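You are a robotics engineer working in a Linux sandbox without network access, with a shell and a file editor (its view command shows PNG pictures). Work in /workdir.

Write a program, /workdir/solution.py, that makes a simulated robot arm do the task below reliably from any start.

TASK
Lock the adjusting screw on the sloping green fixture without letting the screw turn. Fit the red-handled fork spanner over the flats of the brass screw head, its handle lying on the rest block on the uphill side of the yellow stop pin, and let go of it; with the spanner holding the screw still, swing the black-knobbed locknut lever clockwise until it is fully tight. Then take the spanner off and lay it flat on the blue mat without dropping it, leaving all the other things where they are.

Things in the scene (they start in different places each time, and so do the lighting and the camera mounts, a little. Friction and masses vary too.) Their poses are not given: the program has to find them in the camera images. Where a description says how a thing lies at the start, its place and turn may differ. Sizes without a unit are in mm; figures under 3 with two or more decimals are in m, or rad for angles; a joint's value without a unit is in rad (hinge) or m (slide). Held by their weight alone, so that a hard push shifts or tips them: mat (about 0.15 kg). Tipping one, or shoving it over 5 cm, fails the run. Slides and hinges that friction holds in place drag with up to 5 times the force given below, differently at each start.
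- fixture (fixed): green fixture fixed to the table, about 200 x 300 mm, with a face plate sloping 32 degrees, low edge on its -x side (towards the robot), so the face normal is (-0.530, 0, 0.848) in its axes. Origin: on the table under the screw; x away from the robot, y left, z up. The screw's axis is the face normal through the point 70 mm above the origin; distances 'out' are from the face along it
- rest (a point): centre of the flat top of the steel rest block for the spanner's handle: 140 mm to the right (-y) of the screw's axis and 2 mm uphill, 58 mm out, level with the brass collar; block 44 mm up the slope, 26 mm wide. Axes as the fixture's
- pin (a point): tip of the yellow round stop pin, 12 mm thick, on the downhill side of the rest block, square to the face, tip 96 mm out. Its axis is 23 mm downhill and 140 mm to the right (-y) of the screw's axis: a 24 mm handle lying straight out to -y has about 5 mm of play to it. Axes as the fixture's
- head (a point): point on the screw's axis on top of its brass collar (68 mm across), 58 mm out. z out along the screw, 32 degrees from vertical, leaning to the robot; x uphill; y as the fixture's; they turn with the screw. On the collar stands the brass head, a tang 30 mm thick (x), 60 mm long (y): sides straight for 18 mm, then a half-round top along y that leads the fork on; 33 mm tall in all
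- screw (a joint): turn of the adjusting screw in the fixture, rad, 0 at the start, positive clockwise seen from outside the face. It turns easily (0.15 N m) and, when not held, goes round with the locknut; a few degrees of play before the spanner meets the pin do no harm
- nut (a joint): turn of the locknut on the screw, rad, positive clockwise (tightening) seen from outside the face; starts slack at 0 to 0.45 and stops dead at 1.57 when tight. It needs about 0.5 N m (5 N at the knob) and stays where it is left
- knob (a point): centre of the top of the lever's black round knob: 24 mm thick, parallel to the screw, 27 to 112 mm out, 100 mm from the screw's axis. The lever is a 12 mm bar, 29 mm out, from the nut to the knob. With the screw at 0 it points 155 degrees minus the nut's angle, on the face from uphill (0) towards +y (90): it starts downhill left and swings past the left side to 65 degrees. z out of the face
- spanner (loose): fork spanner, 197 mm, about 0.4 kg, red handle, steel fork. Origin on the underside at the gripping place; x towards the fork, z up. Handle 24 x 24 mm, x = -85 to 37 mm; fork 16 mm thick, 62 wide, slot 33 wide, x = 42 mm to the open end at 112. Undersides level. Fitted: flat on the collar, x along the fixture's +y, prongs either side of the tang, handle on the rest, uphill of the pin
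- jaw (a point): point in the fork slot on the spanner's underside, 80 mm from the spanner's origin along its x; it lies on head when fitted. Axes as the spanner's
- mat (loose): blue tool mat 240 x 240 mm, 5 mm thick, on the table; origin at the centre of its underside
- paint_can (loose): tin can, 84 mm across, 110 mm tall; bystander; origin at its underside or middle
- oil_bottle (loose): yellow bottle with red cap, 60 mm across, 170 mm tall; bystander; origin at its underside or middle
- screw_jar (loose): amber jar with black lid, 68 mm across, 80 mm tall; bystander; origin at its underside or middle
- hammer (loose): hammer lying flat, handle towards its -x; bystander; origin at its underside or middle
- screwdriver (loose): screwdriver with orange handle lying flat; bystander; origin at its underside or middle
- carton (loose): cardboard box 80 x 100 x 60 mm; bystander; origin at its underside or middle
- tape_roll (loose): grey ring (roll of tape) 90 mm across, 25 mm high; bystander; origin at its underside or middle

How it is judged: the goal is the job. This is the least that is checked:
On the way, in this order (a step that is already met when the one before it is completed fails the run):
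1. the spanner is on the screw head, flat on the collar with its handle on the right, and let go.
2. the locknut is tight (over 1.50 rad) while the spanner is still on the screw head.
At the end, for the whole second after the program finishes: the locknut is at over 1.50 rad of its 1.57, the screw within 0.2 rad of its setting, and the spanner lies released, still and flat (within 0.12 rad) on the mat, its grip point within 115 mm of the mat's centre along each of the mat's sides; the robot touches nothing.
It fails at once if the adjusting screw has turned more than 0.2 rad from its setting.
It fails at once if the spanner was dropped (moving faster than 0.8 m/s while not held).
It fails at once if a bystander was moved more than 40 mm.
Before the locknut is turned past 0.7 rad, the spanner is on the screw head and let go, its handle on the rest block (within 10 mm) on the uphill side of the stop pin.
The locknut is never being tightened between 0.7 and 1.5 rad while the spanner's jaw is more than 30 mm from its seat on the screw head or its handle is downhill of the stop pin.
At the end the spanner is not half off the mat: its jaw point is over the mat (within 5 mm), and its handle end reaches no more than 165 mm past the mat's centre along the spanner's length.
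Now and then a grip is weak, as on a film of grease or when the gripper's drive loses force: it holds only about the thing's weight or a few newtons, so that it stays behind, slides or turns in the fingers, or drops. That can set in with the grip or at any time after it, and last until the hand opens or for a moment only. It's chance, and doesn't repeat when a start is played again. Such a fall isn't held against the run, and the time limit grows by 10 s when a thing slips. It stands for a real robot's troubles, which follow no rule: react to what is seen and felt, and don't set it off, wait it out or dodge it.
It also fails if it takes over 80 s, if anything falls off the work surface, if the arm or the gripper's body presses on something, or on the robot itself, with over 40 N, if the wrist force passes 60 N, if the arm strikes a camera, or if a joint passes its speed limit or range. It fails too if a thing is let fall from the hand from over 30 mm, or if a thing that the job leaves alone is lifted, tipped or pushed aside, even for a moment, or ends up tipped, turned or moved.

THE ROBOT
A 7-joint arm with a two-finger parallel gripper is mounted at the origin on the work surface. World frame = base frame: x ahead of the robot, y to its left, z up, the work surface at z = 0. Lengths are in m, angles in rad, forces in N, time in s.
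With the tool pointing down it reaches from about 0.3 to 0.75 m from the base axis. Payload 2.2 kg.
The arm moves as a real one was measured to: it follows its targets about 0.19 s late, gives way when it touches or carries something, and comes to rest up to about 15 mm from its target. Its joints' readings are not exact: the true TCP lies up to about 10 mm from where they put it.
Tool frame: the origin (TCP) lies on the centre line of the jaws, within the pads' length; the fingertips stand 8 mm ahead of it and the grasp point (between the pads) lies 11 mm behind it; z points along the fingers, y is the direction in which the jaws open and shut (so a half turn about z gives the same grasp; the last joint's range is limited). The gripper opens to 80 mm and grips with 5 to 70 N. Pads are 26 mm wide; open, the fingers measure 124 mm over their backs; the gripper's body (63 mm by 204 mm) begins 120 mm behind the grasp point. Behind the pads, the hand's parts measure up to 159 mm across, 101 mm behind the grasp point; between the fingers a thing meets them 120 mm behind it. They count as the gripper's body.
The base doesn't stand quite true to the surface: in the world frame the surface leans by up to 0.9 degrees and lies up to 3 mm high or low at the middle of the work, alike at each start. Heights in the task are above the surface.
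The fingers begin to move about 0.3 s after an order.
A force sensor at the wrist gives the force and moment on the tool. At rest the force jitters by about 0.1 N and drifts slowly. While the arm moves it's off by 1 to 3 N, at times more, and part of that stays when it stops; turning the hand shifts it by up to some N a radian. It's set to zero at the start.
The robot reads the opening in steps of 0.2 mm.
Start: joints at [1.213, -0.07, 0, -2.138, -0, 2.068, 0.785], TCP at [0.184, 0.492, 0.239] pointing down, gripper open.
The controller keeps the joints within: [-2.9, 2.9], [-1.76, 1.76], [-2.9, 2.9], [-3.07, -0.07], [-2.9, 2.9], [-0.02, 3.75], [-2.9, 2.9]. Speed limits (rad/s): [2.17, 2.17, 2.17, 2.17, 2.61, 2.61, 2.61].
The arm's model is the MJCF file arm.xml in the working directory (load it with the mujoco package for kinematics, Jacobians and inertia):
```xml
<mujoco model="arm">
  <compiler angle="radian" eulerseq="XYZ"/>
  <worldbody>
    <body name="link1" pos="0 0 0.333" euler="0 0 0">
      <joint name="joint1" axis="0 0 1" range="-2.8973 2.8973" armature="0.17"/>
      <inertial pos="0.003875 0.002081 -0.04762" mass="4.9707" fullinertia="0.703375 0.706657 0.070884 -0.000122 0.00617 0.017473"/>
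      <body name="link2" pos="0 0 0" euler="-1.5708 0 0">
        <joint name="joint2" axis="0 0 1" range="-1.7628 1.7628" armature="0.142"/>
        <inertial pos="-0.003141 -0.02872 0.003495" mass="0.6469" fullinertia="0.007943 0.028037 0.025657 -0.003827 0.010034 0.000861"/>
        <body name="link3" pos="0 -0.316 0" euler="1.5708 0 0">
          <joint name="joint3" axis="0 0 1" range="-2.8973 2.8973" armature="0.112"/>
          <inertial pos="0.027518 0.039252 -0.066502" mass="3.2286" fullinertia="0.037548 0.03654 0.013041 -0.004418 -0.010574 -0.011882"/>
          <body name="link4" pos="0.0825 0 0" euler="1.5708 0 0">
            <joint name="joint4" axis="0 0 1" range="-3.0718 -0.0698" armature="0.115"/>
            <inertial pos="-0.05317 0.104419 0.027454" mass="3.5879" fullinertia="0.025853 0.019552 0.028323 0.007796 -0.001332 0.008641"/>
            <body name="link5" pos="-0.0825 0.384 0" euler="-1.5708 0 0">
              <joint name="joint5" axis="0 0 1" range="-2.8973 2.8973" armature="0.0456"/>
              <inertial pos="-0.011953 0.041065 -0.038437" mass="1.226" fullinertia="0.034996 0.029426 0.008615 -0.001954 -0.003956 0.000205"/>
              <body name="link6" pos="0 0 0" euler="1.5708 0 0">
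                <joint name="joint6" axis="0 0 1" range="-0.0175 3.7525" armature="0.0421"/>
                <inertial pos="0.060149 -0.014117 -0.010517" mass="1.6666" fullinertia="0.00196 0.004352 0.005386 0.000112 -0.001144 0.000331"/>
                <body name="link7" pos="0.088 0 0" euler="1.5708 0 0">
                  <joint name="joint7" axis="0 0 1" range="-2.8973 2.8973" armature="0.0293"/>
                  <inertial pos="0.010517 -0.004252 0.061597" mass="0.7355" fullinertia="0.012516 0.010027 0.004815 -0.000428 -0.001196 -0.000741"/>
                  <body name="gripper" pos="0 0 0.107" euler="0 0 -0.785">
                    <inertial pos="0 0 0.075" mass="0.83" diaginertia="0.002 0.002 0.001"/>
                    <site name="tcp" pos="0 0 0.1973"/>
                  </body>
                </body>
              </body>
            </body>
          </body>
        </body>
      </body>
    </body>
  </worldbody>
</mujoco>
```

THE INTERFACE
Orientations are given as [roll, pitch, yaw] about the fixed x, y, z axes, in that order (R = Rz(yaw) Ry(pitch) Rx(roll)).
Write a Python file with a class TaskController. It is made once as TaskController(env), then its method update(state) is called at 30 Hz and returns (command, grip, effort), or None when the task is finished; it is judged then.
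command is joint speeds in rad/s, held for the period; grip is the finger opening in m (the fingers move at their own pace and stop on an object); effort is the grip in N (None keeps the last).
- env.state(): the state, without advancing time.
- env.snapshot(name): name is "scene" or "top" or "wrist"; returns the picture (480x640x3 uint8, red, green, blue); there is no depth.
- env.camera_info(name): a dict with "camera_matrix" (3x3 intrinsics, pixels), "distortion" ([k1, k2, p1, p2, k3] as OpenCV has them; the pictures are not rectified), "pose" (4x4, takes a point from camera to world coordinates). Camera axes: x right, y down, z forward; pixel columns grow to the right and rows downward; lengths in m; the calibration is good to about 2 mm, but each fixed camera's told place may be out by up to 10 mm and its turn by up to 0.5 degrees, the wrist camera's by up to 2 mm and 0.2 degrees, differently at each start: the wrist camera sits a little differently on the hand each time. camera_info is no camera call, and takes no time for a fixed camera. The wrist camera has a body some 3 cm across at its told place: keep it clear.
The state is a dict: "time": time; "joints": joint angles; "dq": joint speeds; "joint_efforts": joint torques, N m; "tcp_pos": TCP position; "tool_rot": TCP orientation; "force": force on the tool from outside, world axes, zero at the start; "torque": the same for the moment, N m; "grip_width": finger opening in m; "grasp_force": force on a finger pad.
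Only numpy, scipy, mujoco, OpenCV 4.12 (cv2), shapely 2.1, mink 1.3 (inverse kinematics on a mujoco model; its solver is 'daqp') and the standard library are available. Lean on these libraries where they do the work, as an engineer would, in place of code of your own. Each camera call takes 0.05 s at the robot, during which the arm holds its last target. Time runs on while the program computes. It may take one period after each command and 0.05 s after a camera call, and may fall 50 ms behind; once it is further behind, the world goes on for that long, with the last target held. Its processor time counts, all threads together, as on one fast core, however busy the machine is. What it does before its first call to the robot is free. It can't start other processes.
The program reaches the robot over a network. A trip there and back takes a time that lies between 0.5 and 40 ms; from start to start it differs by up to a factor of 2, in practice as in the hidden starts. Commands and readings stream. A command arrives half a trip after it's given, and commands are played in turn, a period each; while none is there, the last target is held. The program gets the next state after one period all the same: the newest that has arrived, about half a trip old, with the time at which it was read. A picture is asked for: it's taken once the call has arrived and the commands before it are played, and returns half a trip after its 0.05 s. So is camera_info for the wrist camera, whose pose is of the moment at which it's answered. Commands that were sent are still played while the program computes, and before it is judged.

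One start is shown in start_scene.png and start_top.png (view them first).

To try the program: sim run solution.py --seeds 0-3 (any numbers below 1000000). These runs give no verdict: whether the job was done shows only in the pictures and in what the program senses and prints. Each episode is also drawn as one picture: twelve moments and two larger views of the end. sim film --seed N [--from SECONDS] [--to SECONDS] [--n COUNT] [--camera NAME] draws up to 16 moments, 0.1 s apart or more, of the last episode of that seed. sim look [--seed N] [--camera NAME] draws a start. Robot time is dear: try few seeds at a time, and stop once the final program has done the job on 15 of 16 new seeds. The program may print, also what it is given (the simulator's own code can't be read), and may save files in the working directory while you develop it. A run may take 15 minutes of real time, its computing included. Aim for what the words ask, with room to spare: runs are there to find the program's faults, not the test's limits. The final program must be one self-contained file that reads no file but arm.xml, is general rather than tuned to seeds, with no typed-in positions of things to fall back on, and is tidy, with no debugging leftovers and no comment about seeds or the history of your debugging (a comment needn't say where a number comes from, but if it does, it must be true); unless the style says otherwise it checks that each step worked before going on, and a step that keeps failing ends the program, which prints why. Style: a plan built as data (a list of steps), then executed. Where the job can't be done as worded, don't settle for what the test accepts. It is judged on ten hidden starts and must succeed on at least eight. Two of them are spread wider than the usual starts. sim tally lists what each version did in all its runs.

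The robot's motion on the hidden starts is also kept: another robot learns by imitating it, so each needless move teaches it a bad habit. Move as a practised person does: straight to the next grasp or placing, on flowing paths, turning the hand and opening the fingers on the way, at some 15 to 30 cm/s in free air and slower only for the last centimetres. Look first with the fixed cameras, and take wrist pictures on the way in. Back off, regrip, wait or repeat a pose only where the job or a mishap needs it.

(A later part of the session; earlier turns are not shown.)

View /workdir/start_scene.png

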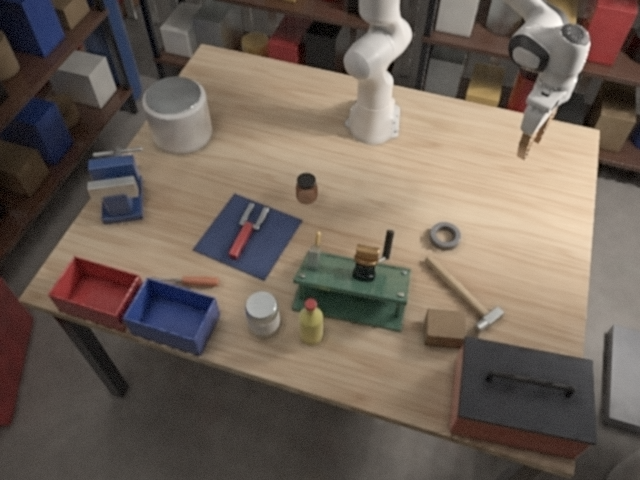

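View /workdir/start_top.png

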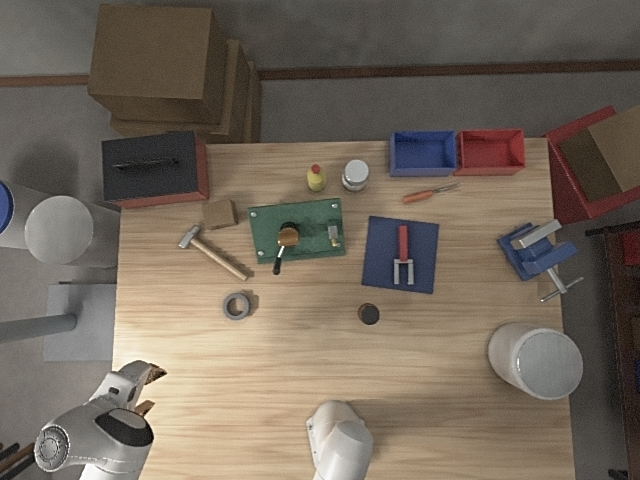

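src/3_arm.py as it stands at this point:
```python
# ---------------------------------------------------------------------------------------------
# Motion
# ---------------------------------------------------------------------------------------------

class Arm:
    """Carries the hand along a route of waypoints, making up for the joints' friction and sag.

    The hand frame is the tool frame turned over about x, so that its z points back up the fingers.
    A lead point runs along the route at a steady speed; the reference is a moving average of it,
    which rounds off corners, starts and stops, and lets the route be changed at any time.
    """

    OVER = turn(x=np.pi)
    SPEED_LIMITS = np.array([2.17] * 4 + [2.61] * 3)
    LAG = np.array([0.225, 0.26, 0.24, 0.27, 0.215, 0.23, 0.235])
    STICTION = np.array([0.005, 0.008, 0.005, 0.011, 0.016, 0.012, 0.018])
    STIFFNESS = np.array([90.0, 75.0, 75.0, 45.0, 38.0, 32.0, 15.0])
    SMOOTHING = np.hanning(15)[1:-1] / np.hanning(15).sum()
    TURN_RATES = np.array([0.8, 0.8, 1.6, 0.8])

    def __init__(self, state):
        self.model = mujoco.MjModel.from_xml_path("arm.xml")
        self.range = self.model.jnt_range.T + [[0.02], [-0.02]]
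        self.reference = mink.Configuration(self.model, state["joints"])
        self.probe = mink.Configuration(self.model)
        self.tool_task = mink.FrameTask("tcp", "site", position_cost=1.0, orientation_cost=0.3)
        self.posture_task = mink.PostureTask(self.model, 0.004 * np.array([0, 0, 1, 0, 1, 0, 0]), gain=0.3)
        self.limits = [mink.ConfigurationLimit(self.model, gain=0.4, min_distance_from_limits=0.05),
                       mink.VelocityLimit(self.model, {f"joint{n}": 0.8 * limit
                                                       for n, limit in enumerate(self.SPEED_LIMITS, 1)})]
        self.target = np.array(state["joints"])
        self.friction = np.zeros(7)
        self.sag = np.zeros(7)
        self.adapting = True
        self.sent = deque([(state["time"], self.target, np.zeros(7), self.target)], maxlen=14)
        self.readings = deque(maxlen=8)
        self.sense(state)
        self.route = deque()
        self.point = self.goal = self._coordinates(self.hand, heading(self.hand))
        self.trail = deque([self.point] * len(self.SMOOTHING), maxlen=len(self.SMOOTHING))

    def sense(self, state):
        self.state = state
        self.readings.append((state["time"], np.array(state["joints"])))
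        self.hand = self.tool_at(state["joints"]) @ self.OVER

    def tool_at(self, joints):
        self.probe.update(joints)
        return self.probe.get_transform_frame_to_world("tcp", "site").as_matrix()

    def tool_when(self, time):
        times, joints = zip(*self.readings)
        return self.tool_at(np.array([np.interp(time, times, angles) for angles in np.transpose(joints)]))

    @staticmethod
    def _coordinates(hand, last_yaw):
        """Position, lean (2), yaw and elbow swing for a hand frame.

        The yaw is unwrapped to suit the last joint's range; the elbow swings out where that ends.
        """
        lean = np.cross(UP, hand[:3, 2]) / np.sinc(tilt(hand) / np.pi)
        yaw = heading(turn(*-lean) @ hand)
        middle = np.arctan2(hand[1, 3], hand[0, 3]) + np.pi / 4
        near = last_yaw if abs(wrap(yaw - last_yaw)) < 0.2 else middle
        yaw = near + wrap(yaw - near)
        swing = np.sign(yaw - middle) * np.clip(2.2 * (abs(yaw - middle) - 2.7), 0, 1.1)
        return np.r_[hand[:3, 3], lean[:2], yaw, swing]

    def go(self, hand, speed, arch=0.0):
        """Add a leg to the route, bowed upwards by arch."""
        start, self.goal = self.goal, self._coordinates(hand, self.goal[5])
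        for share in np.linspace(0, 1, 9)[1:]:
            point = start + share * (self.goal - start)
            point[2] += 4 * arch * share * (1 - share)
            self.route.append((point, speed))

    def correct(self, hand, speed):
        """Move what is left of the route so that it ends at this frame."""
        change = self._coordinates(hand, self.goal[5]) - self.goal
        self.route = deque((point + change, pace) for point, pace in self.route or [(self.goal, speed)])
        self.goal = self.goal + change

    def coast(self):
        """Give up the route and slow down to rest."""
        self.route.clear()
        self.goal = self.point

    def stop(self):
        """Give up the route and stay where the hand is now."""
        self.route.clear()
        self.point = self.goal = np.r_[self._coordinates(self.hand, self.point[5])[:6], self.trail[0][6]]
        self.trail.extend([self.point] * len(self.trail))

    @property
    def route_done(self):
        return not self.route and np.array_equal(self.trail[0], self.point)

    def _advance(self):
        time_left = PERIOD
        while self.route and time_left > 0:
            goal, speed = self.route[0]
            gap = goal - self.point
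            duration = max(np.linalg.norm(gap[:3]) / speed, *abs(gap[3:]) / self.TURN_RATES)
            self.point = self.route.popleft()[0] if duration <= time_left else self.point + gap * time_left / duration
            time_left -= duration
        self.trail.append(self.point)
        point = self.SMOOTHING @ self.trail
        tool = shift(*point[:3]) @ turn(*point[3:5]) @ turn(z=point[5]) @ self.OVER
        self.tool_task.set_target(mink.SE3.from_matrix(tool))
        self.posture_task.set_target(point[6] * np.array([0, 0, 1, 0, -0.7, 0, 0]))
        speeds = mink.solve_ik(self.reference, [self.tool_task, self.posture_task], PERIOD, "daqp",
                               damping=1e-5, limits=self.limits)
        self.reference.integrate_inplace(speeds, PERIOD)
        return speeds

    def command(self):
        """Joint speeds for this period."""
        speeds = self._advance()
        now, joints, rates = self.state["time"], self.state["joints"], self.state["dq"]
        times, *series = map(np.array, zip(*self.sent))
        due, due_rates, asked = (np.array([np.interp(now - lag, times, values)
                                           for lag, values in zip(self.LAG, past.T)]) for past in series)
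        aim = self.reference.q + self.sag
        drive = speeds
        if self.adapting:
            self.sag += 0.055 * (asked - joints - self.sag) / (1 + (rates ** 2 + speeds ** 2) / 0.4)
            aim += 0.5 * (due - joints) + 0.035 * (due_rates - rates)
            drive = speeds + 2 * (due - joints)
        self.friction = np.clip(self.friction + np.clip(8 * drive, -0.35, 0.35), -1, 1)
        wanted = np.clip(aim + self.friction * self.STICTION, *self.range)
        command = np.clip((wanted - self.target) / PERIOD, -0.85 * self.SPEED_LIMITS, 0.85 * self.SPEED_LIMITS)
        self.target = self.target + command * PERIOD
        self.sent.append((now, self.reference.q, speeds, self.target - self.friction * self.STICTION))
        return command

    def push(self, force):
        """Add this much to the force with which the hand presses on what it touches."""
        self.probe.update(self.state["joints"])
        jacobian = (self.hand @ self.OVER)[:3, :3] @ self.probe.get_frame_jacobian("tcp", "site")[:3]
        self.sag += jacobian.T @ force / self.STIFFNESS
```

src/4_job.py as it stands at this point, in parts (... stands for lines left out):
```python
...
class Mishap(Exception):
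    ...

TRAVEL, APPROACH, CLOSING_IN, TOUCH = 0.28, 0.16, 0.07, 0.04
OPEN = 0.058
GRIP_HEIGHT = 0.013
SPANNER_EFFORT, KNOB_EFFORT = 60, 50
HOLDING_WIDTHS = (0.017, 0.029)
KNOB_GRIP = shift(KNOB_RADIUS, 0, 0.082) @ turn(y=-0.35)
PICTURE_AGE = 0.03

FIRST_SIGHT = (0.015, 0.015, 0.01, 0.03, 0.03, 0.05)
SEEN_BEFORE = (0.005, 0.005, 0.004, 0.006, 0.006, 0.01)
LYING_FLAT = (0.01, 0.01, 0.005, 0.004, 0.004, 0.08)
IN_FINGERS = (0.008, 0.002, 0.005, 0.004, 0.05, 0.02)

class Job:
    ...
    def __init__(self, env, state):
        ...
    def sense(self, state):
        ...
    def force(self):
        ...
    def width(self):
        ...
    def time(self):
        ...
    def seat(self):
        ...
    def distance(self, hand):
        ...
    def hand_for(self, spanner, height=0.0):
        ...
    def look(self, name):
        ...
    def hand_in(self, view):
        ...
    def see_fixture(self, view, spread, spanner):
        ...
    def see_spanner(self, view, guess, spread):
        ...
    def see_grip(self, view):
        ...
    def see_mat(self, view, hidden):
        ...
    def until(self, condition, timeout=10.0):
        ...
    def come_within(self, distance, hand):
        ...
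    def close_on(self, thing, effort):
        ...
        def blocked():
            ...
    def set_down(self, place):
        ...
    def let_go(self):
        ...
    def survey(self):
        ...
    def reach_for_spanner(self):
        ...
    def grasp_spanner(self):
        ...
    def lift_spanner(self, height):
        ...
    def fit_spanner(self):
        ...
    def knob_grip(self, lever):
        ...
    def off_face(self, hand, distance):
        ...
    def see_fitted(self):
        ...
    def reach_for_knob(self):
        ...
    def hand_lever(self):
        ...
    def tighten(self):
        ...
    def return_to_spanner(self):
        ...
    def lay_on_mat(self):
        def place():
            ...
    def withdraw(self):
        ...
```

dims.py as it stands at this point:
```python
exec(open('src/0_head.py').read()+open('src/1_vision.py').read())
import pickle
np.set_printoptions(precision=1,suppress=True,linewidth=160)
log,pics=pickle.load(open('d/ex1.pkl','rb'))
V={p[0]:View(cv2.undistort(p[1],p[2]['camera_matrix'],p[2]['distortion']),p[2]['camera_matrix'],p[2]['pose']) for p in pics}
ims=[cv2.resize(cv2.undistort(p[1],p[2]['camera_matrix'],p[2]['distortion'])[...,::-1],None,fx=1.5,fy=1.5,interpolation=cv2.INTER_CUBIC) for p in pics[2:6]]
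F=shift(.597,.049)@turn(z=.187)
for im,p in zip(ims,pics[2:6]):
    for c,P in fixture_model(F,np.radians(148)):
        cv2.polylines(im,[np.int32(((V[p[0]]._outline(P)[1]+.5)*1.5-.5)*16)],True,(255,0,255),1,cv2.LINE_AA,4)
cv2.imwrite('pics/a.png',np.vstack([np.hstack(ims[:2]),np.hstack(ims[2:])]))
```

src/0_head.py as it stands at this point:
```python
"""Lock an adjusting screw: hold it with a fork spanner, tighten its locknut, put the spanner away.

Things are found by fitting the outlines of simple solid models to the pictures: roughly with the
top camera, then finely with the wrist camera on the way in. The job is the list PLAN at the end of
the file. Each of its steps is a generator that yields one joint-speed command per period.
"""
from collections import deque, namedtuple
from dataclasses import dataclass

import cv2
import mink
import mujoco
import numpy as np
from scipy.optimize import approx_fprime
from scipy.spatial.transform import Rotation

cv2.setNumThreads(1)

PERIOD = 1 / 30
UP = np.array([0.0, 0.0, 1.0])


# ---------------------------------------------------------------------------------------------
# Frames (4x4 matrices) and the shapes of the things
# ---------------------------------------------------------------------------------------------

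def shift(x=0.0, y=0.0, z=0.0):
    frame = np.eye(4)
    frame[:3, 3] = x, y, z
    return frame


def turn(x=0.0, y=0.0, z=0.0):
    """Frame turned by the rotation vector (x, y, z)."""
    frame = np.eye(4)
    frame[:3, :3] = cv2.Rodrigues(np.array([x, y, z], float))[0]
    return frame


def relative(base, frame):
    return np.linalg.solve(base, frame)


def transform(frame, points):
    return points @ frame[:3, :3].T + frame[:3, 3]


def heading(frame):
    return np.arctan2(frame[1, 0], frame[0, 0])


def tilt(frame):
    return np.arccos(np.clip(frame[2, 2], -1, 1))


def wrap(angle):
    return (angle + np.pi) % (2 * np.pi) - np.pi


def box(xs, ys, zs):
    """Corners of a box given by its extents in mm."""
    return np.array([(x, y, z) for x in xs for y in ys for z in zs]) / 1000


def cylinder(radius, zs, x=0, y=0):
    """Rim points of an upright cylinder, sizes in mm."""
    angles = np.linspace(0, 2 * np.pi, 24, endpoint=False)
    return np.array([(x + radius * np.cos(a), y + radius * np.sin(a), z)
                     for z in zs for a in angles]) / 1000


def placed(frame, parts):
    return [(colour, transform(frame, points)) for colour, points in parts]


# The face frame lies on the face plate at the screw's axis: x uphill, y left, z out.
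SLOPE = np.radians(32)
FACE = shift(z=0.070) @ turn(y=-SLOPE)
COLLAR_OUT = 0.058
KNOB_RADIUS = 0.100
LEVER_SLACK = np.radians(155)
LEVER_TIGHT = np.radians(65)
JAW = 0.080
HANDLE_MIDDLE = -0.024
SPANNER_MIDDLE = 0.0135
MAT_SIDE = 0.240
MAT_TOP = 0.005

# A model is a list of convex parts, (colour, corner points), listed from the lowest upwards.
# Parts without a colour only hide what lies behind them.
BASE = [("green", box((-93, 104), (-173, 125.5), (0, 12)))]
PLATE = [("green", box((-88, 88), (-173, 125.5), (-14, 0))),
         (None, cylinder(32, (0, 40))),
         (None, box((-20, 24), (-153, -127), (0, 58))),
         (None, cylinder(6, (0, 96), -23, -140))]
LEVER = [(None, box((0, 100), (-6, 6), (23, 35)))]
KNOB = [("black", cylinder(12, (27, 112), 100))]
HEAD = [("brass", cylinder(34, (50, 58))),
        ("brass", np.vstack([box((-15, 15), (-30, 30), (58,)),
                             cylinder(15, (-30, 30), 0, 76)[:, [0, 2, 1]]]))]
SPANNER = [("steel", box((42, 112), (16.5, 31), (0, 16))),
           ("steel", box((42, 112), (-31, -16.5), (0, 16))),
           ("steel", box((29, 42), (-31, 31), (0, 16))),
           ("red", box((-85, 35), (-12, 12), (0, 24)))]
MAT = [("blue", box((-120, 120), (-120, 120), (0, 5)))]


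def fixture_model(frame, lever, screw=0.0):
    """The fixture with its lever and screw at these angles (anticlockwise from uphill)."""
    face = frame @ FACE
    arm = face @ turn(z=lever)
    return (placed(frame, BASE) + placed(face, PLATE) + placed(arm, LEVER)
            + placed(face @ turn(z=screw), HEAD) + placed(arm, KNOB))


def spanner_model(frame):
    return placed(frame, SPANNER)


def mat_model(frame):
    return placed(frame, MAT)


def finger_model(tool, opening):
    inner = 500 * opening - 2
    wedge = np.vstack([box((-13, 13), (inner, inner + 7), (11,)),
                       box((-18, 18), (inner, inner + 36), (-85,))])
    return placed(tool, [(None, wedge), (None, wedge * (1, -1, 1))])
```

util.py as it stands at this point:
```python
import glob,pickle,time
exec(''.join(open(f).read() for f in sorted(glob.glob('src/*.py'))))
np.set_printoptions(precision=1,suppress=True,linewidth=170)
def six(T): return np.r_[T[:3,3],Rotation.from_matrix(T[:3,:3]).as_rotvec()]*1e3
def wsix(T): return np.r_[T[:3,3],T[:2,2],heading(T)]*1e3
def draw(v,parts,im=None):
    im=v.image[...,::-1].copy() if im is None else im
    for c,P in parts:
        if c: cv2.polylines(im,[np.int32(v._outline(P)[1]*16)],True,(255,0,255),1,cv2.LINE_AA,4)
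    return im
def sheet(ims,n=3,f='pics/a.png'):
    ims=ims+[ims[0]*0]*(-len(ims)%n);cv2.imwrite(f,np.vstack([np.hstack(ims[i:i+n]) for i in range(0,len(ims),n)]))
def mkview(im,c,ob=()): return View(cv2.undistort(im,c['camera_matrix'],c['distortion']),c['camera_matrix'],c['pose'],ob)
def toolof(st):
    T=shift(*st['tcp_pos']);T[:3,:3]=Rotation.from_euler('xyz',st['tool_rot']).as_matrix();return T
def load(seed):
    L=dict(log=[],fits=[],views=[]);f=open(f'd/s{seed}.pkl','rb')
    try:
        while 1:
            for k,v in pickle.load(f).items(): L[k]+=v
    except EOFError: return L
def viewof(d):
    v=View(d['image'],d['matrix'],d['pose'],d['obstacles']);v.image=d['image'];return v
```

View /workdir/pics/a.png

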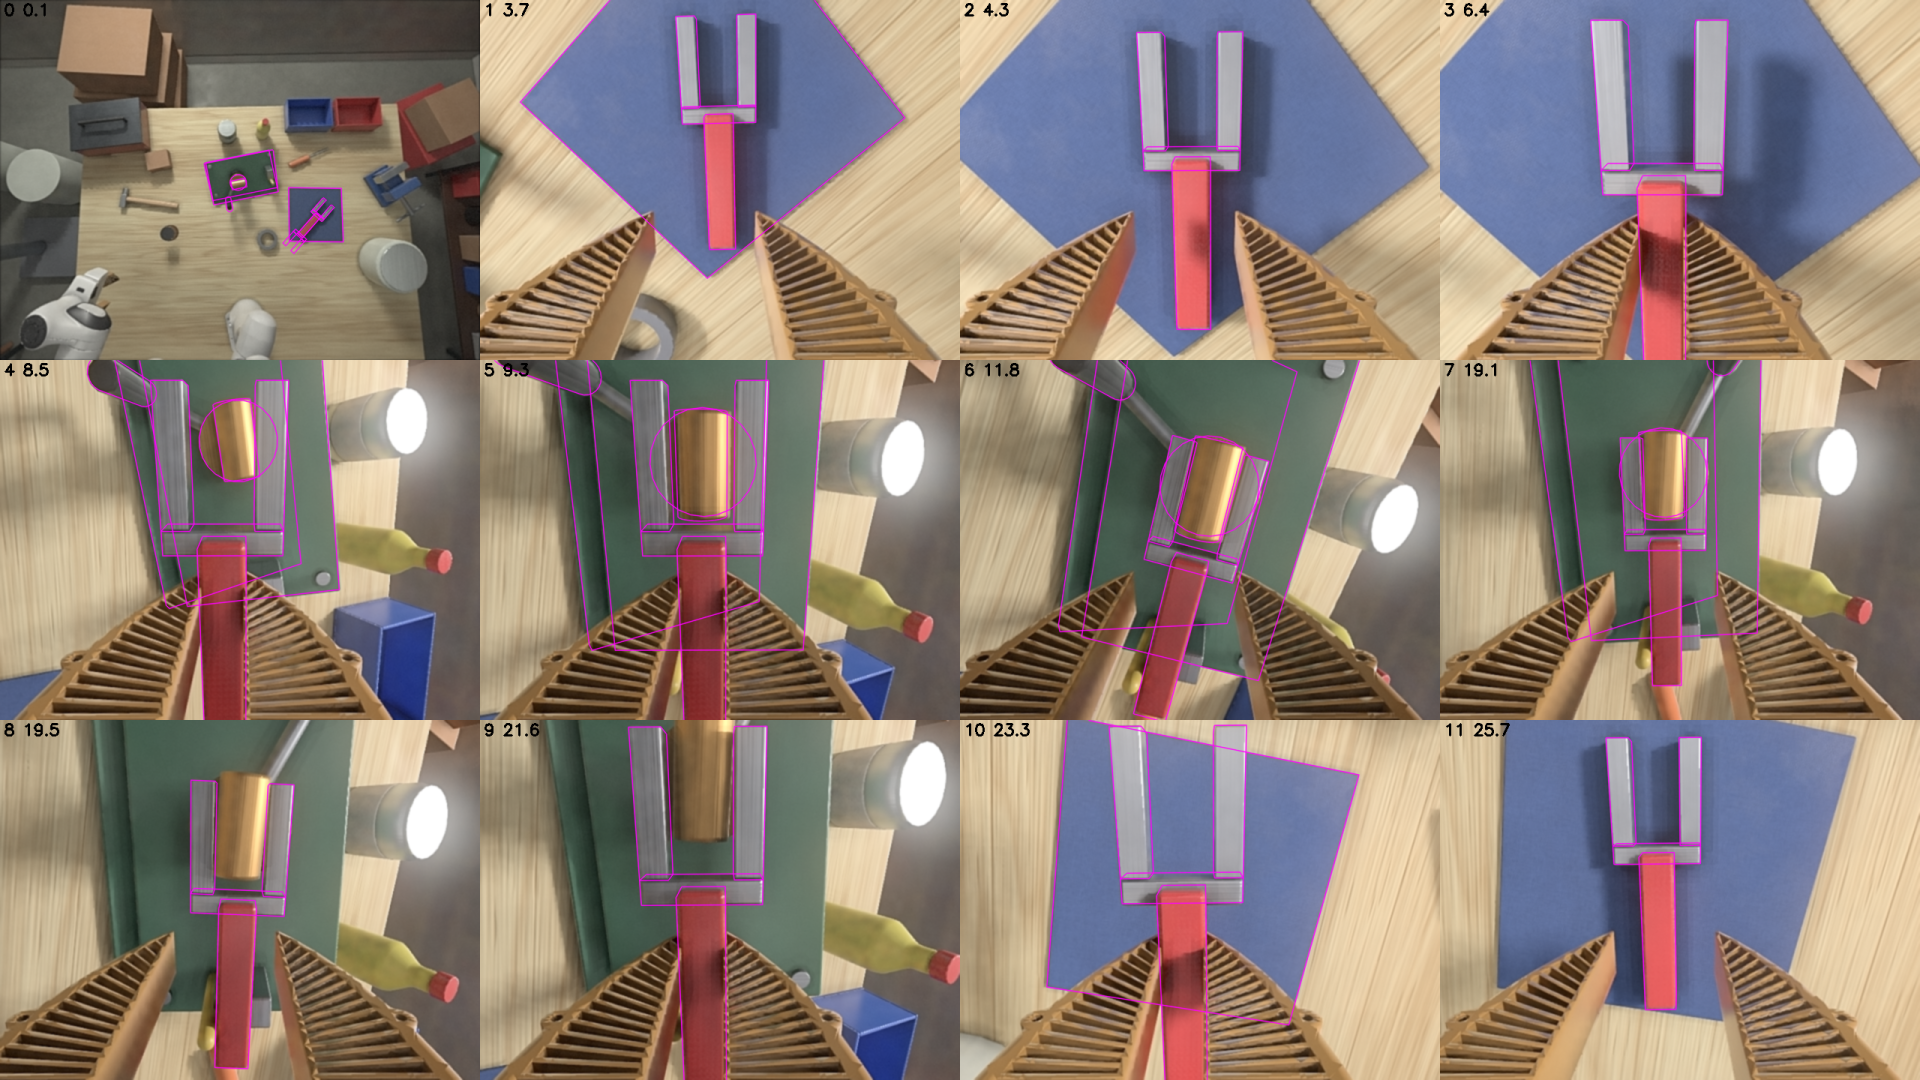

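```bash
cd /workdir; cat > id3.py <<'E'
from util import *
import sys
L=load(sys.argv[1]);np.set_printoptions(precision=3)
l=L['log'];t=np.array([x['st']['time'] for x in l]);Q=np.array([x['st']['joints'] for x in l]);V=np.array([x['st']['dq'] for x in l]);C=np.array([x['target'] for x in l])
free=np.array([x['step']!='tighten' and x['force'][2]<1.5 for x in l]);held=np.array([x['in_hand'] is not None for x in l])
print('peak',(abs(V)/Arm.SPEED_LIMITS).max(0),t[abs(V).argmax(0)])
for j in range(7):
    k=free&(abs(V[:,j])>.03);r=[]
    for lag in np.arange(.15,.35,.005):
        y=(np.interp(t-lag,t,C[:,j])-Q[:,j])[k];X=np.c_[np.sign(V[:,j]),held,t*0+1][k];w=np.linalg.lstsq(X,y)[0];r.append((round((X@w-y).std(),4),round(lag,3),w))
    print(j,k.sum(),*min(r,key=lambda a:a[0]))
a=Arm(l[0]['st']);np.set_printoptions(precision=1)
for age in (.04,.05,.06):
    print(age)
    for k,n,g,f,an,su in L['fits']:
        if k>0 and (n[0]=='f' or n[0]=='s' and k<3):
            d=L['views'][k];a.readings=d['readings'];f=a.tool_when(d['t']-age)@d['mount']@relative(d['pose'],f);print(k,wsix(f@FACE@shift(z=.07) if n[0]=='f' else f))
E
python id3.py 1
```

```text
peak [0.476 0.339 0.484 0.324 0.829 0.434 0.606] [19.767 11.725 19.767  0.933 18.6   22.242  7.2  ]
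0 362 0.0118 0.245 [ 0.016 -0.005  0.005]
1 416 0.0121 0.34 [ 0.007 -0.013 -0.008]
2 280 0.0112 0.25 [ 0.013 -0.008  0.009]
3 346 0.0144 0.325 [ 0.013 -0.002 -0.001]
4 309 0.012 0.24 [ 0.03  -0.006  0.007]
5 351 0.0104 0.25 [ 0.015 -0.001 -0.   ]
6 344 0.0158 0.26 [ 0.02  -0.001  0.004]
0.04
1 [ 400.  -308.6    9.6   -3.3   23.2 -745.2]
2 [ 399.8 -307.     9.6   -2.6   22.6 -741.4]
4 [ 568.3   22.4  130.7 -539.6  -83.5  218.2]
5 [ 565.8   21.   131.8 -542.2  -80.   214.4]
6 [ 563.6   23.6  131.4 -544.5  -81.8  217.1]
7 [ 567.1   20.4  130.3 -541.6  -84.5  219.2]
0.05
1 [ 399.9 -308.7   11.4   -4.1   23.7 -744.9]
2 [ 399.8 -306.5   10.6   -2.7   22.3 -741.4]
4 [ 568.3   21.2  131.6 -537.6  -82.3  207.8]
5 [ 565.5   21.2  132.3 -542.5  -80.7  213.7]
6 [ 566.6   21.7  131.1 -548.4  -78.4  201.1]
7 [ 567.1   21.6  131.4 -541.4  -86.   213.7]
0.06
1 [ 399.8 -308.8   13.3   -5.    24.3 -744.6]
2 [ 399.8 -306.1   11.7   -2.9   22.  -741.3]
4 [ 568.2   20.   132.4 -535.6  -81.   197.5]
5 [ 565.2   21.3  132.8 -542.7  -81.4  213. ]
6 [ 569.5   19.7  130.8 -552.1  -74.8  184.9]
7 [ 567.2   22.8  132.4 -541.3  -87.4  208.3]
```

```bash
cd /workdir; cat > ed.py <<'E'
def sub(f,*pairs):
    s=open(f).read()
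    for a,b in pairs:
        assert a in s,a
        s=s.replace(a,b)
    open(f,'w').write(s)
def between(f,a,b,new):
    s=open(f).read();i=s.index(a);j=s.index(b,i);open(f,'w').write(s[:i]+new+s[j:])
E
python - <<'E'
from ed import *
between('src/3_arm.py','    @property\n    def route_done','        tool = shift(*point','''    @property
    def route_done(self):
        return not self.route and np.array_equal(self.trail[2], self.point)

    def _run_ahead(self):
        """Move the lead point on by one period."""
        time_left = PERIOD
        while self.route and time_left > 0:
            goal, speed = self.route[0]
            gap = goal - self.point
            duration = max(np.linalg.norm(gap[:3]) / speed, *abs(gap[3:]) / self.TURN_RATES)
            if duration <= time_left:
                self.point = self.route.popleft()[0]
            else:
                self.point = self.point + gap * time_left / duration
            time_left -= duration
        self.trail.append(self.point)

    def _advance(self):
        """Move the reference on, at a pace that keeps the joints well under their speed limits."""
        self.phase += self.pace
        if self.phase > 1:
            self.phase -= 1
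            self._run_ahead()
        point = np.convolve(self.SMOOTHING, (1 - self.phase, self.phase)) @ self.trail
''')
sub('src/3_arm.py',('''        return speeds

''','''        share = max(*abs(speeds) / self.SPEED_LIMITS, 0.01)
        self.pace = np.clip(self.pace * (0.62 / share) ** 0.6, 0.2, min(1.0, self.pace + 0.05))
        return speeds

'''),('        self.trail = deque([self.point] * len(self.SMOOTHING), maxlen=len(self.SMOOTHING))\n','''        self.trail = deque(maxlen=len(self.SMOOTHING) + 1)
        self.trail.extend([self.point] * self.trail.maxlen)
        self.phase = self.pace = 1.0
'''),('    LAG = np.array([0.225, 0.26, 0.24, 0.27, 0.215, 0.23, 0.235])\n','    LAG = 0.22\n    JOINT_LAGS = np.array([0.24, 0.31, 0.245, 0.30, 0.235, 0.245, 0.25])\n'),
('[0.005, 0.008, 0.005, 0.011, 0.016, 0.012, 0.018]','[0.008, 0.008, 0.007, 0.011, 0.018, 0.012, 0.016]'),('(point + change, pace) for point, pace','(point + change, rate) for point, rate'))
between('src/3_arm.py','        due, due_rates','        drive = speeds\n','''        due, due_rates, asked = (np.array([np.interp(now - self.LAG, times, values) for values in past.T])
                                 for past in series)
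        aim = self.reference.q + self.sag
''')
sub('src/3_arm.py',('        wanted = np.clip(aim + self.friction * self.STICTION','        allowance = self.friction * self.STICTION + speeds * (self.JOINT_LAGS - self.LAG)\n        wanted = np.clip(aim + allowance'),('self.target - self.friction * self.STICTION','self.target - allowance'))
sub('src/4_job.py',('PICTURE_AGE = 0.03','PICTURE_AGE = 0.05'))
E
cat > kin2.py <<'E'
from util import *
from multiprocessing import Pool
def trial(A):
    seed,w3,w5,gain,damp=A;r=np.random.default_rng(seed)
    F=shift(r.uniform(.5,.72),r.uniform(-.02,.25))@turn(z=r.uniform(-.35,.35));x,y=r.uniform(.35,.62),r.uniform(-.45,-.18);S=shift(x,y)@turn(z=r.uniform(-3.14,3.14))
    a=Arm(dict(time=0,joints=np.array([1.213,-.07,0,-2.138,0,2.068,.785])));a.posture_task=mink.PostureTask(a.model,np.array([0,0,w3,0,w5,0,0]),gain=gain);Q=[];V=[];E=[]
    def go(*W):
        for w in W:a.go(*w)
        while not a.route_done: V.append(abs(a._advance())/a.SPEED_LIMITS);Q.append(a.reference.q);E.append(np.linalg.norm(a.tool_task.compute_error(a.reference)*[1,1,1,.1,.1,.1]))
    seat=F@FACE@shift(0,-.08,.071)@turn(z=np.pi/2);K=lambda t,h=0:F@FACE@shift(z=h)@turn(z=t)@KNOB_GRIP
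    go((S@shift(z=.17),.28),(S@shift(z=.013),.15));go((S@shift(z=.11),.16),(seat@shift(z=.12),.28,.05),(seat,.12))
    go((seat@shift(z=.045),.16),(K(2.7,.055),.28,.025),(K(2.7),.1));go(*[(K(t),.08) for t in np.linspace(2.7,.9,20)])
    go((K(.9,.055),.16),(seat@shift(z=.08),.28,.02),(seat,.12));go((seat@shift(z=.07),.16),(shift(x,y,.14)@turn(z=heading(seat)),.28,.05))
    Q=np.array(Q);return np.r_[len(Q)/30,max(E)*1e3,np.max(V)*100,abs(np.diff(Q,axis=0)).sum(0),np.minimum(Q.min(0)-a.range[0],a.range[1]-Q.max(0))[[3,5,6]]*100,abs(Q[:,4]).max(),wsix(F)[[0,1,5]]]
with Pool(4) as p:
  for cfg in [(.004,.004,.3,0),(.004,.004,.05,0),(.004,0,.1,0),(.01,.005,.1,0),(.01,.01,.1,0),(.004,.008,.05,0)]:
    R=np.array(p.map(trial,[(s,*cfg) for s in range(48)]));print(cfg,'\n mean',R.mean(0)[:14],'\n max',R.max(0)[:14],'\n min',R.min(0)[10:13]);print(R[np.argsort(-R[:,1])[:3]])
E
OPENBLAS_NUM_THREADS=1 python kin2.py
```

```text
(0.004, 0.004, 0.3, 0) 
 mean [17.9  8.5 77.8  7.6  5.3  5.2  3.5  5.5  4.1  9.  23.1 39.2 59.7  1.5] 
 max [ 20.5  84.6  80.   12.8   7.4  10.9   6.2   9.3   6.2  13.9  47.   72.1 174.1   2.6] 
 min [3. 3. 3.]
[[  19.    84.6   80.     7.9    4.9    7.6    3.3    5.7    3.4   10.7   14.6    3.     3.     2.5  561.6  104.5 -264.8]
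 [  18.3   77.3   80.     9.9    4.3    8.4    3.2    7.2    3.3    8.4   24.8    3.     3.     2.5  608.2   43.3 -302.7]
 [  17.    76.2   80.     7.6    4.5    6.     2.9    4.5    3.4   10.2   11.6    3.     3.     2.5  551.9   95.9 -285.4]]
(0.004, 0.004, 0.05, 0) 
 mean [17.5  9.9 75.6  6.6  5.1  4.5  3.6  5.3  4.   8.5 23.3 38.9 56.1  1.6] 
 max [ 19.2  84.6  80.   10.2   7.2   8.2   6.    9.2   5.7  12.8  47.   74.8 161.8   2.8] 
 min [3. 3. 3.]
[[  19.    84.6   80.     7.     4.9    6.2    3.3    6.     3.4   10.9   15.6    3.     3.     2.5  561.6  104.5 -264.8]
 [  18.3   84.5   80.     8.     4.6    6.2    3.7    7.4    3.1   10.9   34.8    3.     3.     2.6  643.5   -8.2 -336. ]
 [  18.    77.3   80.     9.2    4.5    7.9    3.4    7.3    3.3    8.4   24.9    3.     3.     2.5  608.2   43.3 -302.7]]
(0.004, 0, 0.1, 0) 
 mean [17.8 31.  77.   5.8  5.   3.5  3.6  6.3  3.6  8.6 23.5 42.6 33.4  2.1] 
 max [ 21.  104.9  80.    9.2   7.8   7.9   6.   10.5   5.5  13.7  47.  123.  152.    2.8] 
 min [3. 3. 3.]
[[  17.8  104.9   80.     5.5    6.3    3.8    5.1    5.2    4.3    6.6    3.5    3.     3.     2.7  527.    49.7  -66. ]
 [  17.9   95.4   80.     5.3    5.8    3.2    4.2    5.     3.9    6.7    4.6    3.     3.     2.7  535.4  -19.9 -198.4]
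 [  18.9   95.    80.     8.1    7.     5.6    4.1    7.4    5.5    9.5    8.3    3.     3.     2.6  528.3  114.8   71. ]]
(0.01, 0.005, 0.1, 0) 
 mean [17.9 17.8 77.3  5.7  5.3  2.8  3.7  6.3  3.7  9.  23.3 45.3 42.   2. ] 
 max [ 21.2  87.1  80.   10.4   8.1   8.4   6.6   9.4   5.6  14.   47.  122.5 155.9   2.8] 
 min [3. 3. 3.]
[[  19.8   87.1   80.     8.     5.3    5.7    3.4    7.3    2.8   10.8   16.4    3.     3.     2.6  592.5  230.  -158.3]
 [  19.3   84.6   80.     5.7    5.1    4.7    3.5    7.7    3.1   11.9   16.     3.     3.     2.5  561.6  104.5 -264.8]
 [  18.5   84.5   80.     7.3    4.6    5.4    3.9    7.1    3.1    9.    35.3    3.     3.     2.6  643.5   -8.2 -336. ]]
(0.01, 0.01, 0.1, 0) 
 mean [17.7  8.4 77.5  7.3  5.3  4.7  3.5  5.2  4.1  8.8 23.1 39.9 59.5  1.5] 
 max [ 19.6  84.6  80.   12.3   7.4   9.9   6.1   8.8   5.9  13.6  47.   73.  172.5   2.7] 
 min [3. 3. 3.]
[[  18.9   84.6   80.     7.4    4.9    7.     3.3    5.6    3.4   10.8   14.6    3.     3.     2.5  561.6  104.5 -264.8]
 [  17.8   77.3   80.     9.4    4.3    7.6    3.2    6.9    3.3    8.4   24.8    3.     3.     2.5  608.2   43.3 -302.7]
 [  16.9   76.2   80.     7.1    4.5    5.5    2.9    4.5    3.4   10.3   11.7    3.     3.     2.5  551.9   95.9 -285.4]]
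(0.004, 0.008, 0.05, 0) 
 mean [17.9  9.5 78.4  9.3  5.   7.4  3.3  3.6  4.2  8.6 23.1 31.  62.4  0.9] 
 max [ 20.   84.7  80.   13.5   7.2  12.8   5.8   7.9   5.6  14.3  47.   64.9 170.6   2.8] 
 min [3. 3. 3.]
[[  19.    84.7   80.     9.3    5.     8.6    3.3    4.8    3.4   10.6   14.3    3.     3.     2.5  561.6  104.5 -264.8]
 [  17.5   77.3   80.    10.3    4.1    9.1    3.1    5.2    3.3    7.8   24.4    3.     3.     2.5  608.2   43.3 -302.7]
 [  17.    76.2   80.     8.1    4.6    6.9    2.8    4.1    3.3   10.1   11.3    3.     3.     2.5  551.9   95.9 -285.4]]
```

```bash
cd /workdir; python - <<'E'
from ed import *
sub('src/3_arm.py',('self.posture_task.set_target(point[6] * np.array([0, 0, 1, 0, -0.7, 0, 0]))','self.posture_task.set_target(self._posture(point))'))
s=open('kin2.py').read()
s=s[:s.index('with Pool')].replace('seed,w3,w5,gain,damp=A','seed,w3,w5,gain,a0,a1,b0,b1=A').replace("Q=[];V=[]","""a._posture=lambda p:p[6]*np.array([0,0,1,0,-.7,0,0])+np.hypot(*p[3:5])/SLOPE*np.array([0,0,a0,0,b0,0,0])+(-p[3:5]@p[:2]/np.hypot(*p[:2]))/SLOPE*np.array([0,0,a1,0,b1,0,0]);Q=[];V=[]""")
open('kin2.py','w').write(s)
E
cat > kin3.py <<'E'
from kin2 import *
with Pool(4) as p:
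  for cfg in [(w3,w5,.1,a0,0,b0,0) for w3,w5 in ((.006,.006),(.004,.008)) for a0 in (.7,1.2,1.6) for b0 in (0,-.6,-1.2)]:
    R=np.array(p.map(trial,[(s,*cfg) for s in range(64)]));print(cfg,(R[:,1]>3).sum(),(R[:,10:13].min(1)<6).sum(),'%.1f'%R[:,3:10].sum(1).mean(),R.mean(0)[[0,1,2,3,5,7,9]],R.max(0)[[0,1,13]])
E
time OPENBLAS_NUM_THREADS=1 python kin3.py
```

```text
(0.006, 0.006, 0.1, 0.7, 0, 0, 0) 20 22 42.7 [18.1 15.1 77.1  8.2  6.4  5.7  9.3] [21.2 89.2  2.8]
(0.006, 0.006, 0.1, 0.7, 0, -0.6, 0) 16 18 45.1 [18.2 13.2 78.3  8.3  6.2  6.6 10.8] [ 21.5 104.5   2.8]
(0.006, 0.006, 0.1, 0.7, 0, -1.2, 0) 21 17 47.0 [18.3 14.2 79.3  8.2  6.1  7.3 11.9] [ 22.2 106.8   2.8]
(0.006, 0.006, 0.1, 1.2, 0, 0, 0) 31 19 45.0 [18.3 12.2 77.3  8.5  7.1  6.1  9.6] [21.1 84.5  2.8]
(0.006, 0.006, 0.1, 1.2, 0, -0.6, 0) 29 19 46.9 [18.3  9.1 78.3  8.7  6.9  6.5 10.8] [21.3 84.5  2.8]
(0.006, 0.006, 0.1, 1.2, 0, -1.2, 0) 25 18 47.4 [18.3 14.2 79.1  8.   6.2  7.1 11.6] [ 22.7 106.8   2.8]
(0.006, 0.006, 0.1, 1.6, 0, 0, 0) 27 21 45.8 [18.4 19.6 76.7  8.8  7.5  6.2  9.7] [ 24.2 105.7   2.8]
(0.006, 0.006, 0.1, 1.6, 0, -0.6, 0) 23 19 46.5 [18.2  8.1 78.5  8.4  6.8  6.5 10.7] [21.1 84.5  2.8]
(0.006, 0.006, 0.1, 1.6, 0, -1.2, 0) 10 14 46.2 [18.   5.9 79.   7.4  5.8  6.8 11.1] [ 22.2 106.8   2.8]
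(0.004, 0.008, 0.1, 0.7, 0, 0, 0) 13 15 43.4 [18.4  5.6 78.4 10.1  8.1  3.7  8.8] [21.3 84.7  2.6]
(0.004, 0.008, 0.1, 0.7, 0, -0.6, 0) 18 16 48.1 [18.7  9.  79.4 10.6  8.5  5.2 10.9] [ 21.5 104.5   2.8]
(0.004, 0.008, 0.1, 0.7, 0, -1.2, 0) 27 23 49.6 [18.6 21.7 78.8  9.5  7.5  7.  12. ] [ 22.5 106.8   2.8]
(0.004, 0.008, 0.1, 1.2, 0, 0, 0) 15 17 44.5 [18.6  7.9 78.3 10.5  8.6  3.8  8.9] [21.3 84.7  2.6]
(0.004, 0.008, 0.1, 1.2, 0, -0.6, 0) 22 16 49.4 [18.9 11.4 79.3 11.2  9.2  5.4 10.8] [ 21.4 104.5   2.8]
(0.004, 0.008, 0.1, 1.2, 0, -1.2, 0) 28 18 49.3 [18.5 14.5 78.6  9.4  7.6  6.6 11.7] [ 22.5 104.5   2.8]
(0.004, 0.008, 0.1, 1.6, 0, 0, 0) 18 17 44.8 [18.6  8.  78.4 10.4  8.7  4.1  8.9] [21.2 84.7  2.8]
(0.004, 0.008, 0.1, 1.6, 0, -0.6, 0) 27 16 50.4 [19.  13.4 79.5 11.2  9.3  5.6 10.9] [ 23.4 104.5   2.8]
(0.004, 0.008, 0.1, 1.6, 0, -1.2, 0) 26 18 48.8 [18.4 15.2 78.4  9.1  7.4  6.6 11.6] [ 21.8 104.5   2.8]

real	0m25.324s
user	1m36.734s
sys	0m0.325s
```

```bash
cd /workdir; python - <<'E'
from ed import *
f='src/3_arm.py'
between(f,'    @staticmethod\n    def _coordinates','    def go','''    @staticmethod
    def _coordinates(hand, last_yaw):
        """Position, lean (2) and yaw of a hand frame, the yaw unwrapped to suit the last joint's range."""
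        lean = np.cross(UP, hand[:3, 2]) / np.sinc(tilt(hand) / np.pi)
        yaw = heading(turn(*-lean) @ hand)
        near = last_yaw if abs(wrap(yaw - last_yaw)) < 0.2 else np.arctan2(hand[1, 3], hand[0, 3]) + np.pi / 4
        return np.r_[hand[:3, 3], lean[:2], near + wrap(yaw - near)]

    def _tool(self, point):
        return mink.SE3.from_matrix(shift(*point[:3]) @ turn(*point[3:5]) @ turn(z=point[5]) @ self.OVER)

    def plan_postures(self, itinerary):
        """Choose the elbow's and wrist's postures for a whole chain of hand frames to come.

        Square to the slope the arm is close to two singularities, and solving one pose at a time
        can wind the wrist into its limits.
        """
        stops = [self.goal]
        for hand in itinerary:
            stops.append(self._coordinates(hand, stops[-1][5]))
        chain = np.vstack([stops[:1]] + [np.linspace(a, b, 2 + int(np.linalg.norm((b - a) * self.METRIC) / 0.14))[1:]
                                         for a, b in zip(stops, stops[1:])])
        points, order = np.unique(chain.round(5), axis=0, return_inverse=True)
        lengths = np.linalg.norm(np.diff(chain, axis=0) * self.METRIC, axis=1, keepdims=True)
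        moves = np.diff(np.eye(len(points))[order], axis=0) / np.sqrt(lengths + 0.02)
        _, joints = min((self._relax(points, moves, order[0], elbow) for elbow in (-1.0, 0.0, 1.0)),
                        key=lambda result: result[0])
        between = np.arange(0, len(chain) - 0.9, 0.2).clip(max=len(chain) - 1)
        self.postures = [make_interp_spline(range(len(chain)), values, k=1)(between)
                         for values in (chain, joints[order])]

    def _relax(self, points, moves, first, elbow):
        """Cost and joint angles of the least travel through the points, from a guess of the elbow's swing."""
        bearing = np.arctan2(points[:, 1], points[:, 0])
        joints = np.tile([-elbow, 0.3, elbow, -2.3, -0.5 * elbow, 2.6, np.pi / 4], (len(points), 1))
        joints[:, 0] += bearing
        joints[:, 6] += bearing - points[:, 5]
        tools = [self._tool(point) for point in points]
        travel = np.kron(moves.T @ moves, np.diag(self.TRAVEL_COSTS))
        rest, rest_costs = np.zeros_like(joints), np.tile([0, 0, 0.02, 0, 0.02, 0, 0], (len(points), 1))
        rest[first], rest_costs[first] = self.reference.q, 1e3
        for weight in np.r_[np.geomspace(10, 200, 8), [200] * 4]:
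            scale = weight * self.tool_task.cost
            errors, jacobians = [], []
            for angles, tool in zip(joints, tools):
                self.probe.update(angles)
                errors.append(scale * tool.minus(self.probe.get_transform_frame_to_world("tcp", "site")))
                jacobians.append(scale[:, None] * self.probe.get_frame_jacobian("tcp", "site"))
            excess = joints - np.clip(joints, self.range[0] + 0.15, self.range[1] - 0.15)
            strain = travel @ joints.ravel()
            cost = joints.ravel() @ strain + np.square(errors).sum() + (300 * excess ** 2 + rest_costs * (joints - rest) ** 2).sum()
            pull = np.einsum("nij,ni->nj", jacobians, errors) - 300 * excess - rest_costs * (joints - rest)
            curvature = (travel + block_diag(*(jacobian.T @ jacobian for jacobian in jacobians))
                         + np.diag((0.5 + rest_costs + 300 * (excess != 0)).ravel()))
            step = np.linalg.solve(curvature, pull.ravel() - strain).reshape(-1, 7)
            joints += step * min(1, 0.5 / abs(step).max())
        return cost, joints

    def _posture(self, point):
        points, joints = self.postures
        return softmax(-np.linalg.norm((points - point) * self.METRIC, axis=1) / 0.012) @ joints

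''')
sub(f,('np.r_[self._coordinates(self.hand, self.point[5])[:6], self.trail[0][6]]','self._coordinates(self.hand, self.point[5])'),
('TURN_RATES = np.array([0.8, 0.8, 1.6, 0.8])','TURN_RATES = np.array([0.8, 0.8, 1.6])\n    METRIC = np.array([1, 1, 1, 0.25, 0.25, 0.12])\n    TRAVEL_COSTS = np.array([1, 1, 1, 1, 0.6, 0.6, 0.3])'),
('0.004 * np.array([0, 0, 1, 0, 1, 0, 0]), gain=0.3','cost=0.004, gain=0.15'),('        self.phase = self.pace = 1.0\n','        self.phase = self.pace = 1.0\n        self.postures = self.point[None], self.target[None]\n'))
sub('src/0_head.py',('from scipy.optimize import approx_fprime\nfrom scipy.spatial.transform import Rotation\n','from scipy.interpolate import make_interp_spline\nfrom scipy.linalg import block_diag\nfrom scipy.optimize import approx_fprime\nfrom scipy.special import softmax\n'))
sub('util.py',('import glob,pickle,time','import glob,pickle,time\nfrom scipy.spatial.transform import Rotation'))
E
cat > kin2.py <<'E'
from util import *
from multiprocessing import Pool
def trial(A):
    seed,lean=A;r=np.random.default_rng(seed)
    F=shift(r.uniform(.5,.72),r.uniform(-.02,.25))@turn(z=r.uniform(-.35,.35));x,y=r.uniform(.35,.62),r.uniform(-.45,-.18);S=shift(x,y)@turn(z=r.uniform(-3.14,3.14))
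    a=Arm(dict(time=0,joints=np.array([1.213,-.07,0,-2.138,0,2.068,.785])));Q=[];V=[];E=[]
    def go(*W):
        for w in W:a.go(*w)
        while not a.route_done: V.append(abs(a._advance())/a.SPEED_LIMITS);Q.append(a.reference.q);E.append(np.linalg.norm(a.tool_task.compute_error(a.reference)*[1,1,1,.1,.1,.1]))
    seat=F@FACE@shift(0,-.08,.071)@turn(z=np.pi/2);K=lambda t,h=0:F@FACE@turn(z=t)@shift(.1,0,.082+h)@turn(y=-lean);M=shift(x,y,.02)@turn(z=heading(seat))
    t0=time.time();a.plan_postures([S@shift(z=.14),S@shift(z=.02),seat@shift(z=.07),seat,seat@shift(z=.07),K(2.7,.055),K(2.7),K(2.1),K(1.5),K(.9),K(.9,.055),seat@shift(z=.07),M@shift(z=.12),M]);t0=time.time()-t0
    go((S@shift(z=.17),.28),(S@shift(z=.013),.15));go((S@shift(z=.11),.16),(seat@shift(z=.12),.28,.05),(seat,.12))
    go((seat@shift(z=.045),.16),(K(2.7,.055),.28,.025),(K(2.7),.1));go(*[(K(t),.08) for t in np.linspace(2.7,.9,20)])
    go((K(.9,.055),.16),(seat@shift(z=.08),.28,.02),(seat,.12));go((seat@shift(z=.07),.16),(M@shift(z=.12),.28,.05))
    Q=np.array(Q);return np.r_[len(Q)/30,max(E)*1e3,np.max(V)*100,abs(np.diff(Q,axis=0)).sum(0),np.minimum(Q.min(0)-a.range[0],a.range[1]-Q.max(0))[[3,5,6]]*100,abs(Q[:,[2,4]]).max(0),t0*1e3,wsix(F)[[0,1,5]]]
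with Pool(4) as p:
  for lean in (.0,.2,.35,.5):
    R=np.array(p.map(trial,[(s,lean) for s in range(96)]));print(lean,(R[:,1]>3).sum(),(R[:,10:13].min(1)<6).sum(),'%.1f'%R[:,3:10].sum(1).mean(),'\n mean',R.mean(0)[:16],'\n max',R.max(0)[:16]);print(R[np.argsort(-R[:,1])[:5]])
E
OPENBLAS_NUM_THREADS=1 python kin2.py
```

```text
0.0 7 25 33.9 
 mean [17.4  2.2 66.7  4.2  5.5  2.8  4.1  5.2  3.3  8.8 22.  60.9 81.9  0.7  1.4 51.2] 
 max [ 20.5  77.2  80.   11.   10.3   8.5   6.7   8.5   7.9  12.5  47.1 127.7 182.4   2.4   2.6  61.1]
[[  20.5   77.2   80.    11.     6.8    8.5    6.2    8.5    4.4    9.6   28.2    3.     3.     2.4    2.6   54.4  670.3   98.5  251. ]
 [  18.4   22.    80.     9.2    5.1    7.5    3.2    6.1    3.3   10.9   33.2   39.5    3.     1.9    1.2   45.   698.7   -1.7  120.9]
 [  19.4   21.6   80.     7.9   10.3    6.5    4.9    7.3    7.9    7.     3.    43.3   94.7    1.3    2.    52.   518.8   43.9  210.9]
 [  20.2   18.7   80.     7.4    5.5    6.7    3.3    5.7    3.2    9.    32.2   62.7    3.     1.9    1.2   53.6  716.8  126.7  -28.5]
 [  19.    11.8   80.     8.5    5.7    6.4    3.8    7.3    2.7   12.5   28.3   75.     3.     1.9    1.3   51.4  624.7   96.3 -284.1]]
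0.2 8 19 32.8 
 mean [17.3  2.3 66.2  4.   5.4  2.7  3.8  4.3  3.5  9.  23.8 60.  65.1  0.7  1.1 51.7] 
 max [ 20.3  98.7  80.   10.7   7.8   9.1   6.7   8.5   5.1  14.6  47.1 110.  160.1   2.4   2.8  64.5]
[[  20.3   98.7   80.    10.6    6.3    9.1    4.     8.5    4.6    9.7   16.3    3.     3.     1.8    2.8   57.6  552.7  192.9  155.4]
 [  17.9   22.    80.     7.3    5.2    5.9    2.8    5.1    3.2    8.4   33.2   62.5    3.     1.9    1.2   44.6  698.7   -1.7  120.9]
 [  20.2   18.7   80.     7.6    5.5    6.9    2.9    4.6    3.3    9.9   32.2   56.6    3.     1.9    1.2   55.6  716.8  126.7  -28.5]
 [  19.1   11.8   80.     8.6    5.6    6.4    3.6    7.7    2.7   14.3   28.3   70.2    3.     1.9    1.3   49.5  624.7   96.3 -284.1]
 [  17.7    9.5   80.     8.     6.1    6.5    3.     6.5    5.    10.8   22.8   41.4   54.     2.1    1.4   48.1  562.3  225.8  223.5]]
0.35 21 26 36.7 
 mean [17.7 10.  74.9  5.1  5.4  4.   3.6  5.8  3.8  8.9 24.8 42.2 51.8  1.   1.5 56. ] 
 max [ 20.7  98.6  80.   12.4   8.5  11.5   6.7   9.5   5.7  15.2  47.1  91.  160.8   2.6   2.8  72.1]
[[  19.3   98.6   80.     7.4    5.3    6.1    4.     7.6    3.2    8.6   31.1    3.     3.     1.8    2.3   62.9  592.1  227.1   12.7]
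 [  17.6   89.5   80.     7.1    4.9    6.2    3.5    5.9    3.3    7.3   25.7    3.     3.     1.7    2.5   57.8  583.8  175.4 -124.5]
 [  19.2   84.7   80.     8.2    5.2    8.4    3.4    6.3    3.5   11.3   15.     3.     3.     2.6    2.5   56.4  561.6  104.5 -264.8]
 [  18.2   84.5   80.     6.5    4.8    5.5    3.6    7.     3.1   10.6   34.9    3.     3.     1.5    2.4   49.2  643.5   -8.2 -336. ]
 [  17.8   78.5   80.     8.3    4.9    7.6    2.7    6.1    3.     8.4   26.6    3.     3.     2.1    2.5   49.4  610.4  125.6 -254.9]]
0.5 36 47 41.5 
 mean [18.5 12.7 76.7  6.3  5.7  5.3  3.6  6.9  4.3  9.3 25.  33.3 47.9  1.2  1.8 52.2] 
 max [ 22.7  96.8  80.   13.9  11.6  13.8   6.6  16.4   6.1  20.2  47.1  92.4 158.8   2.7   2.8  65.4]
[[  21.9   96.8   80.    10.8    5.3    9.8    4.2    7.9    3.3    8.4   43.5    3.     3.     1.4    2.8   59.9  612.6  236.6 -249.1]
 [  20.9   89.2   80.    10.2    5.     9.4    3.9    8.     3.4    8.5   36.7    3.     3.     1.4    2.7   52.8  654.9  158.7 -301.7]
 [  22.1   88.5   80.    11.7    5.3   10.9    3.8    8.2    3.2   10.5   25.8    3.     3.     1.9    2.8   60.8  629.3  203.  -268.1]
 [  21.3   87.1   80.    11.5    5.7   11.7    3.3    6.9    3.5    9.4   16.6    3.     3.     1.8    2.6   57.6  592.5  230.  -158.3]
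 [  21.4   85.1   80.    11.4    5.    10.8    3.4    8.     3.2    8.7   27.7    3.     3.     1.9    2.7   56.3  619.1  226.6 -191.7]]
```

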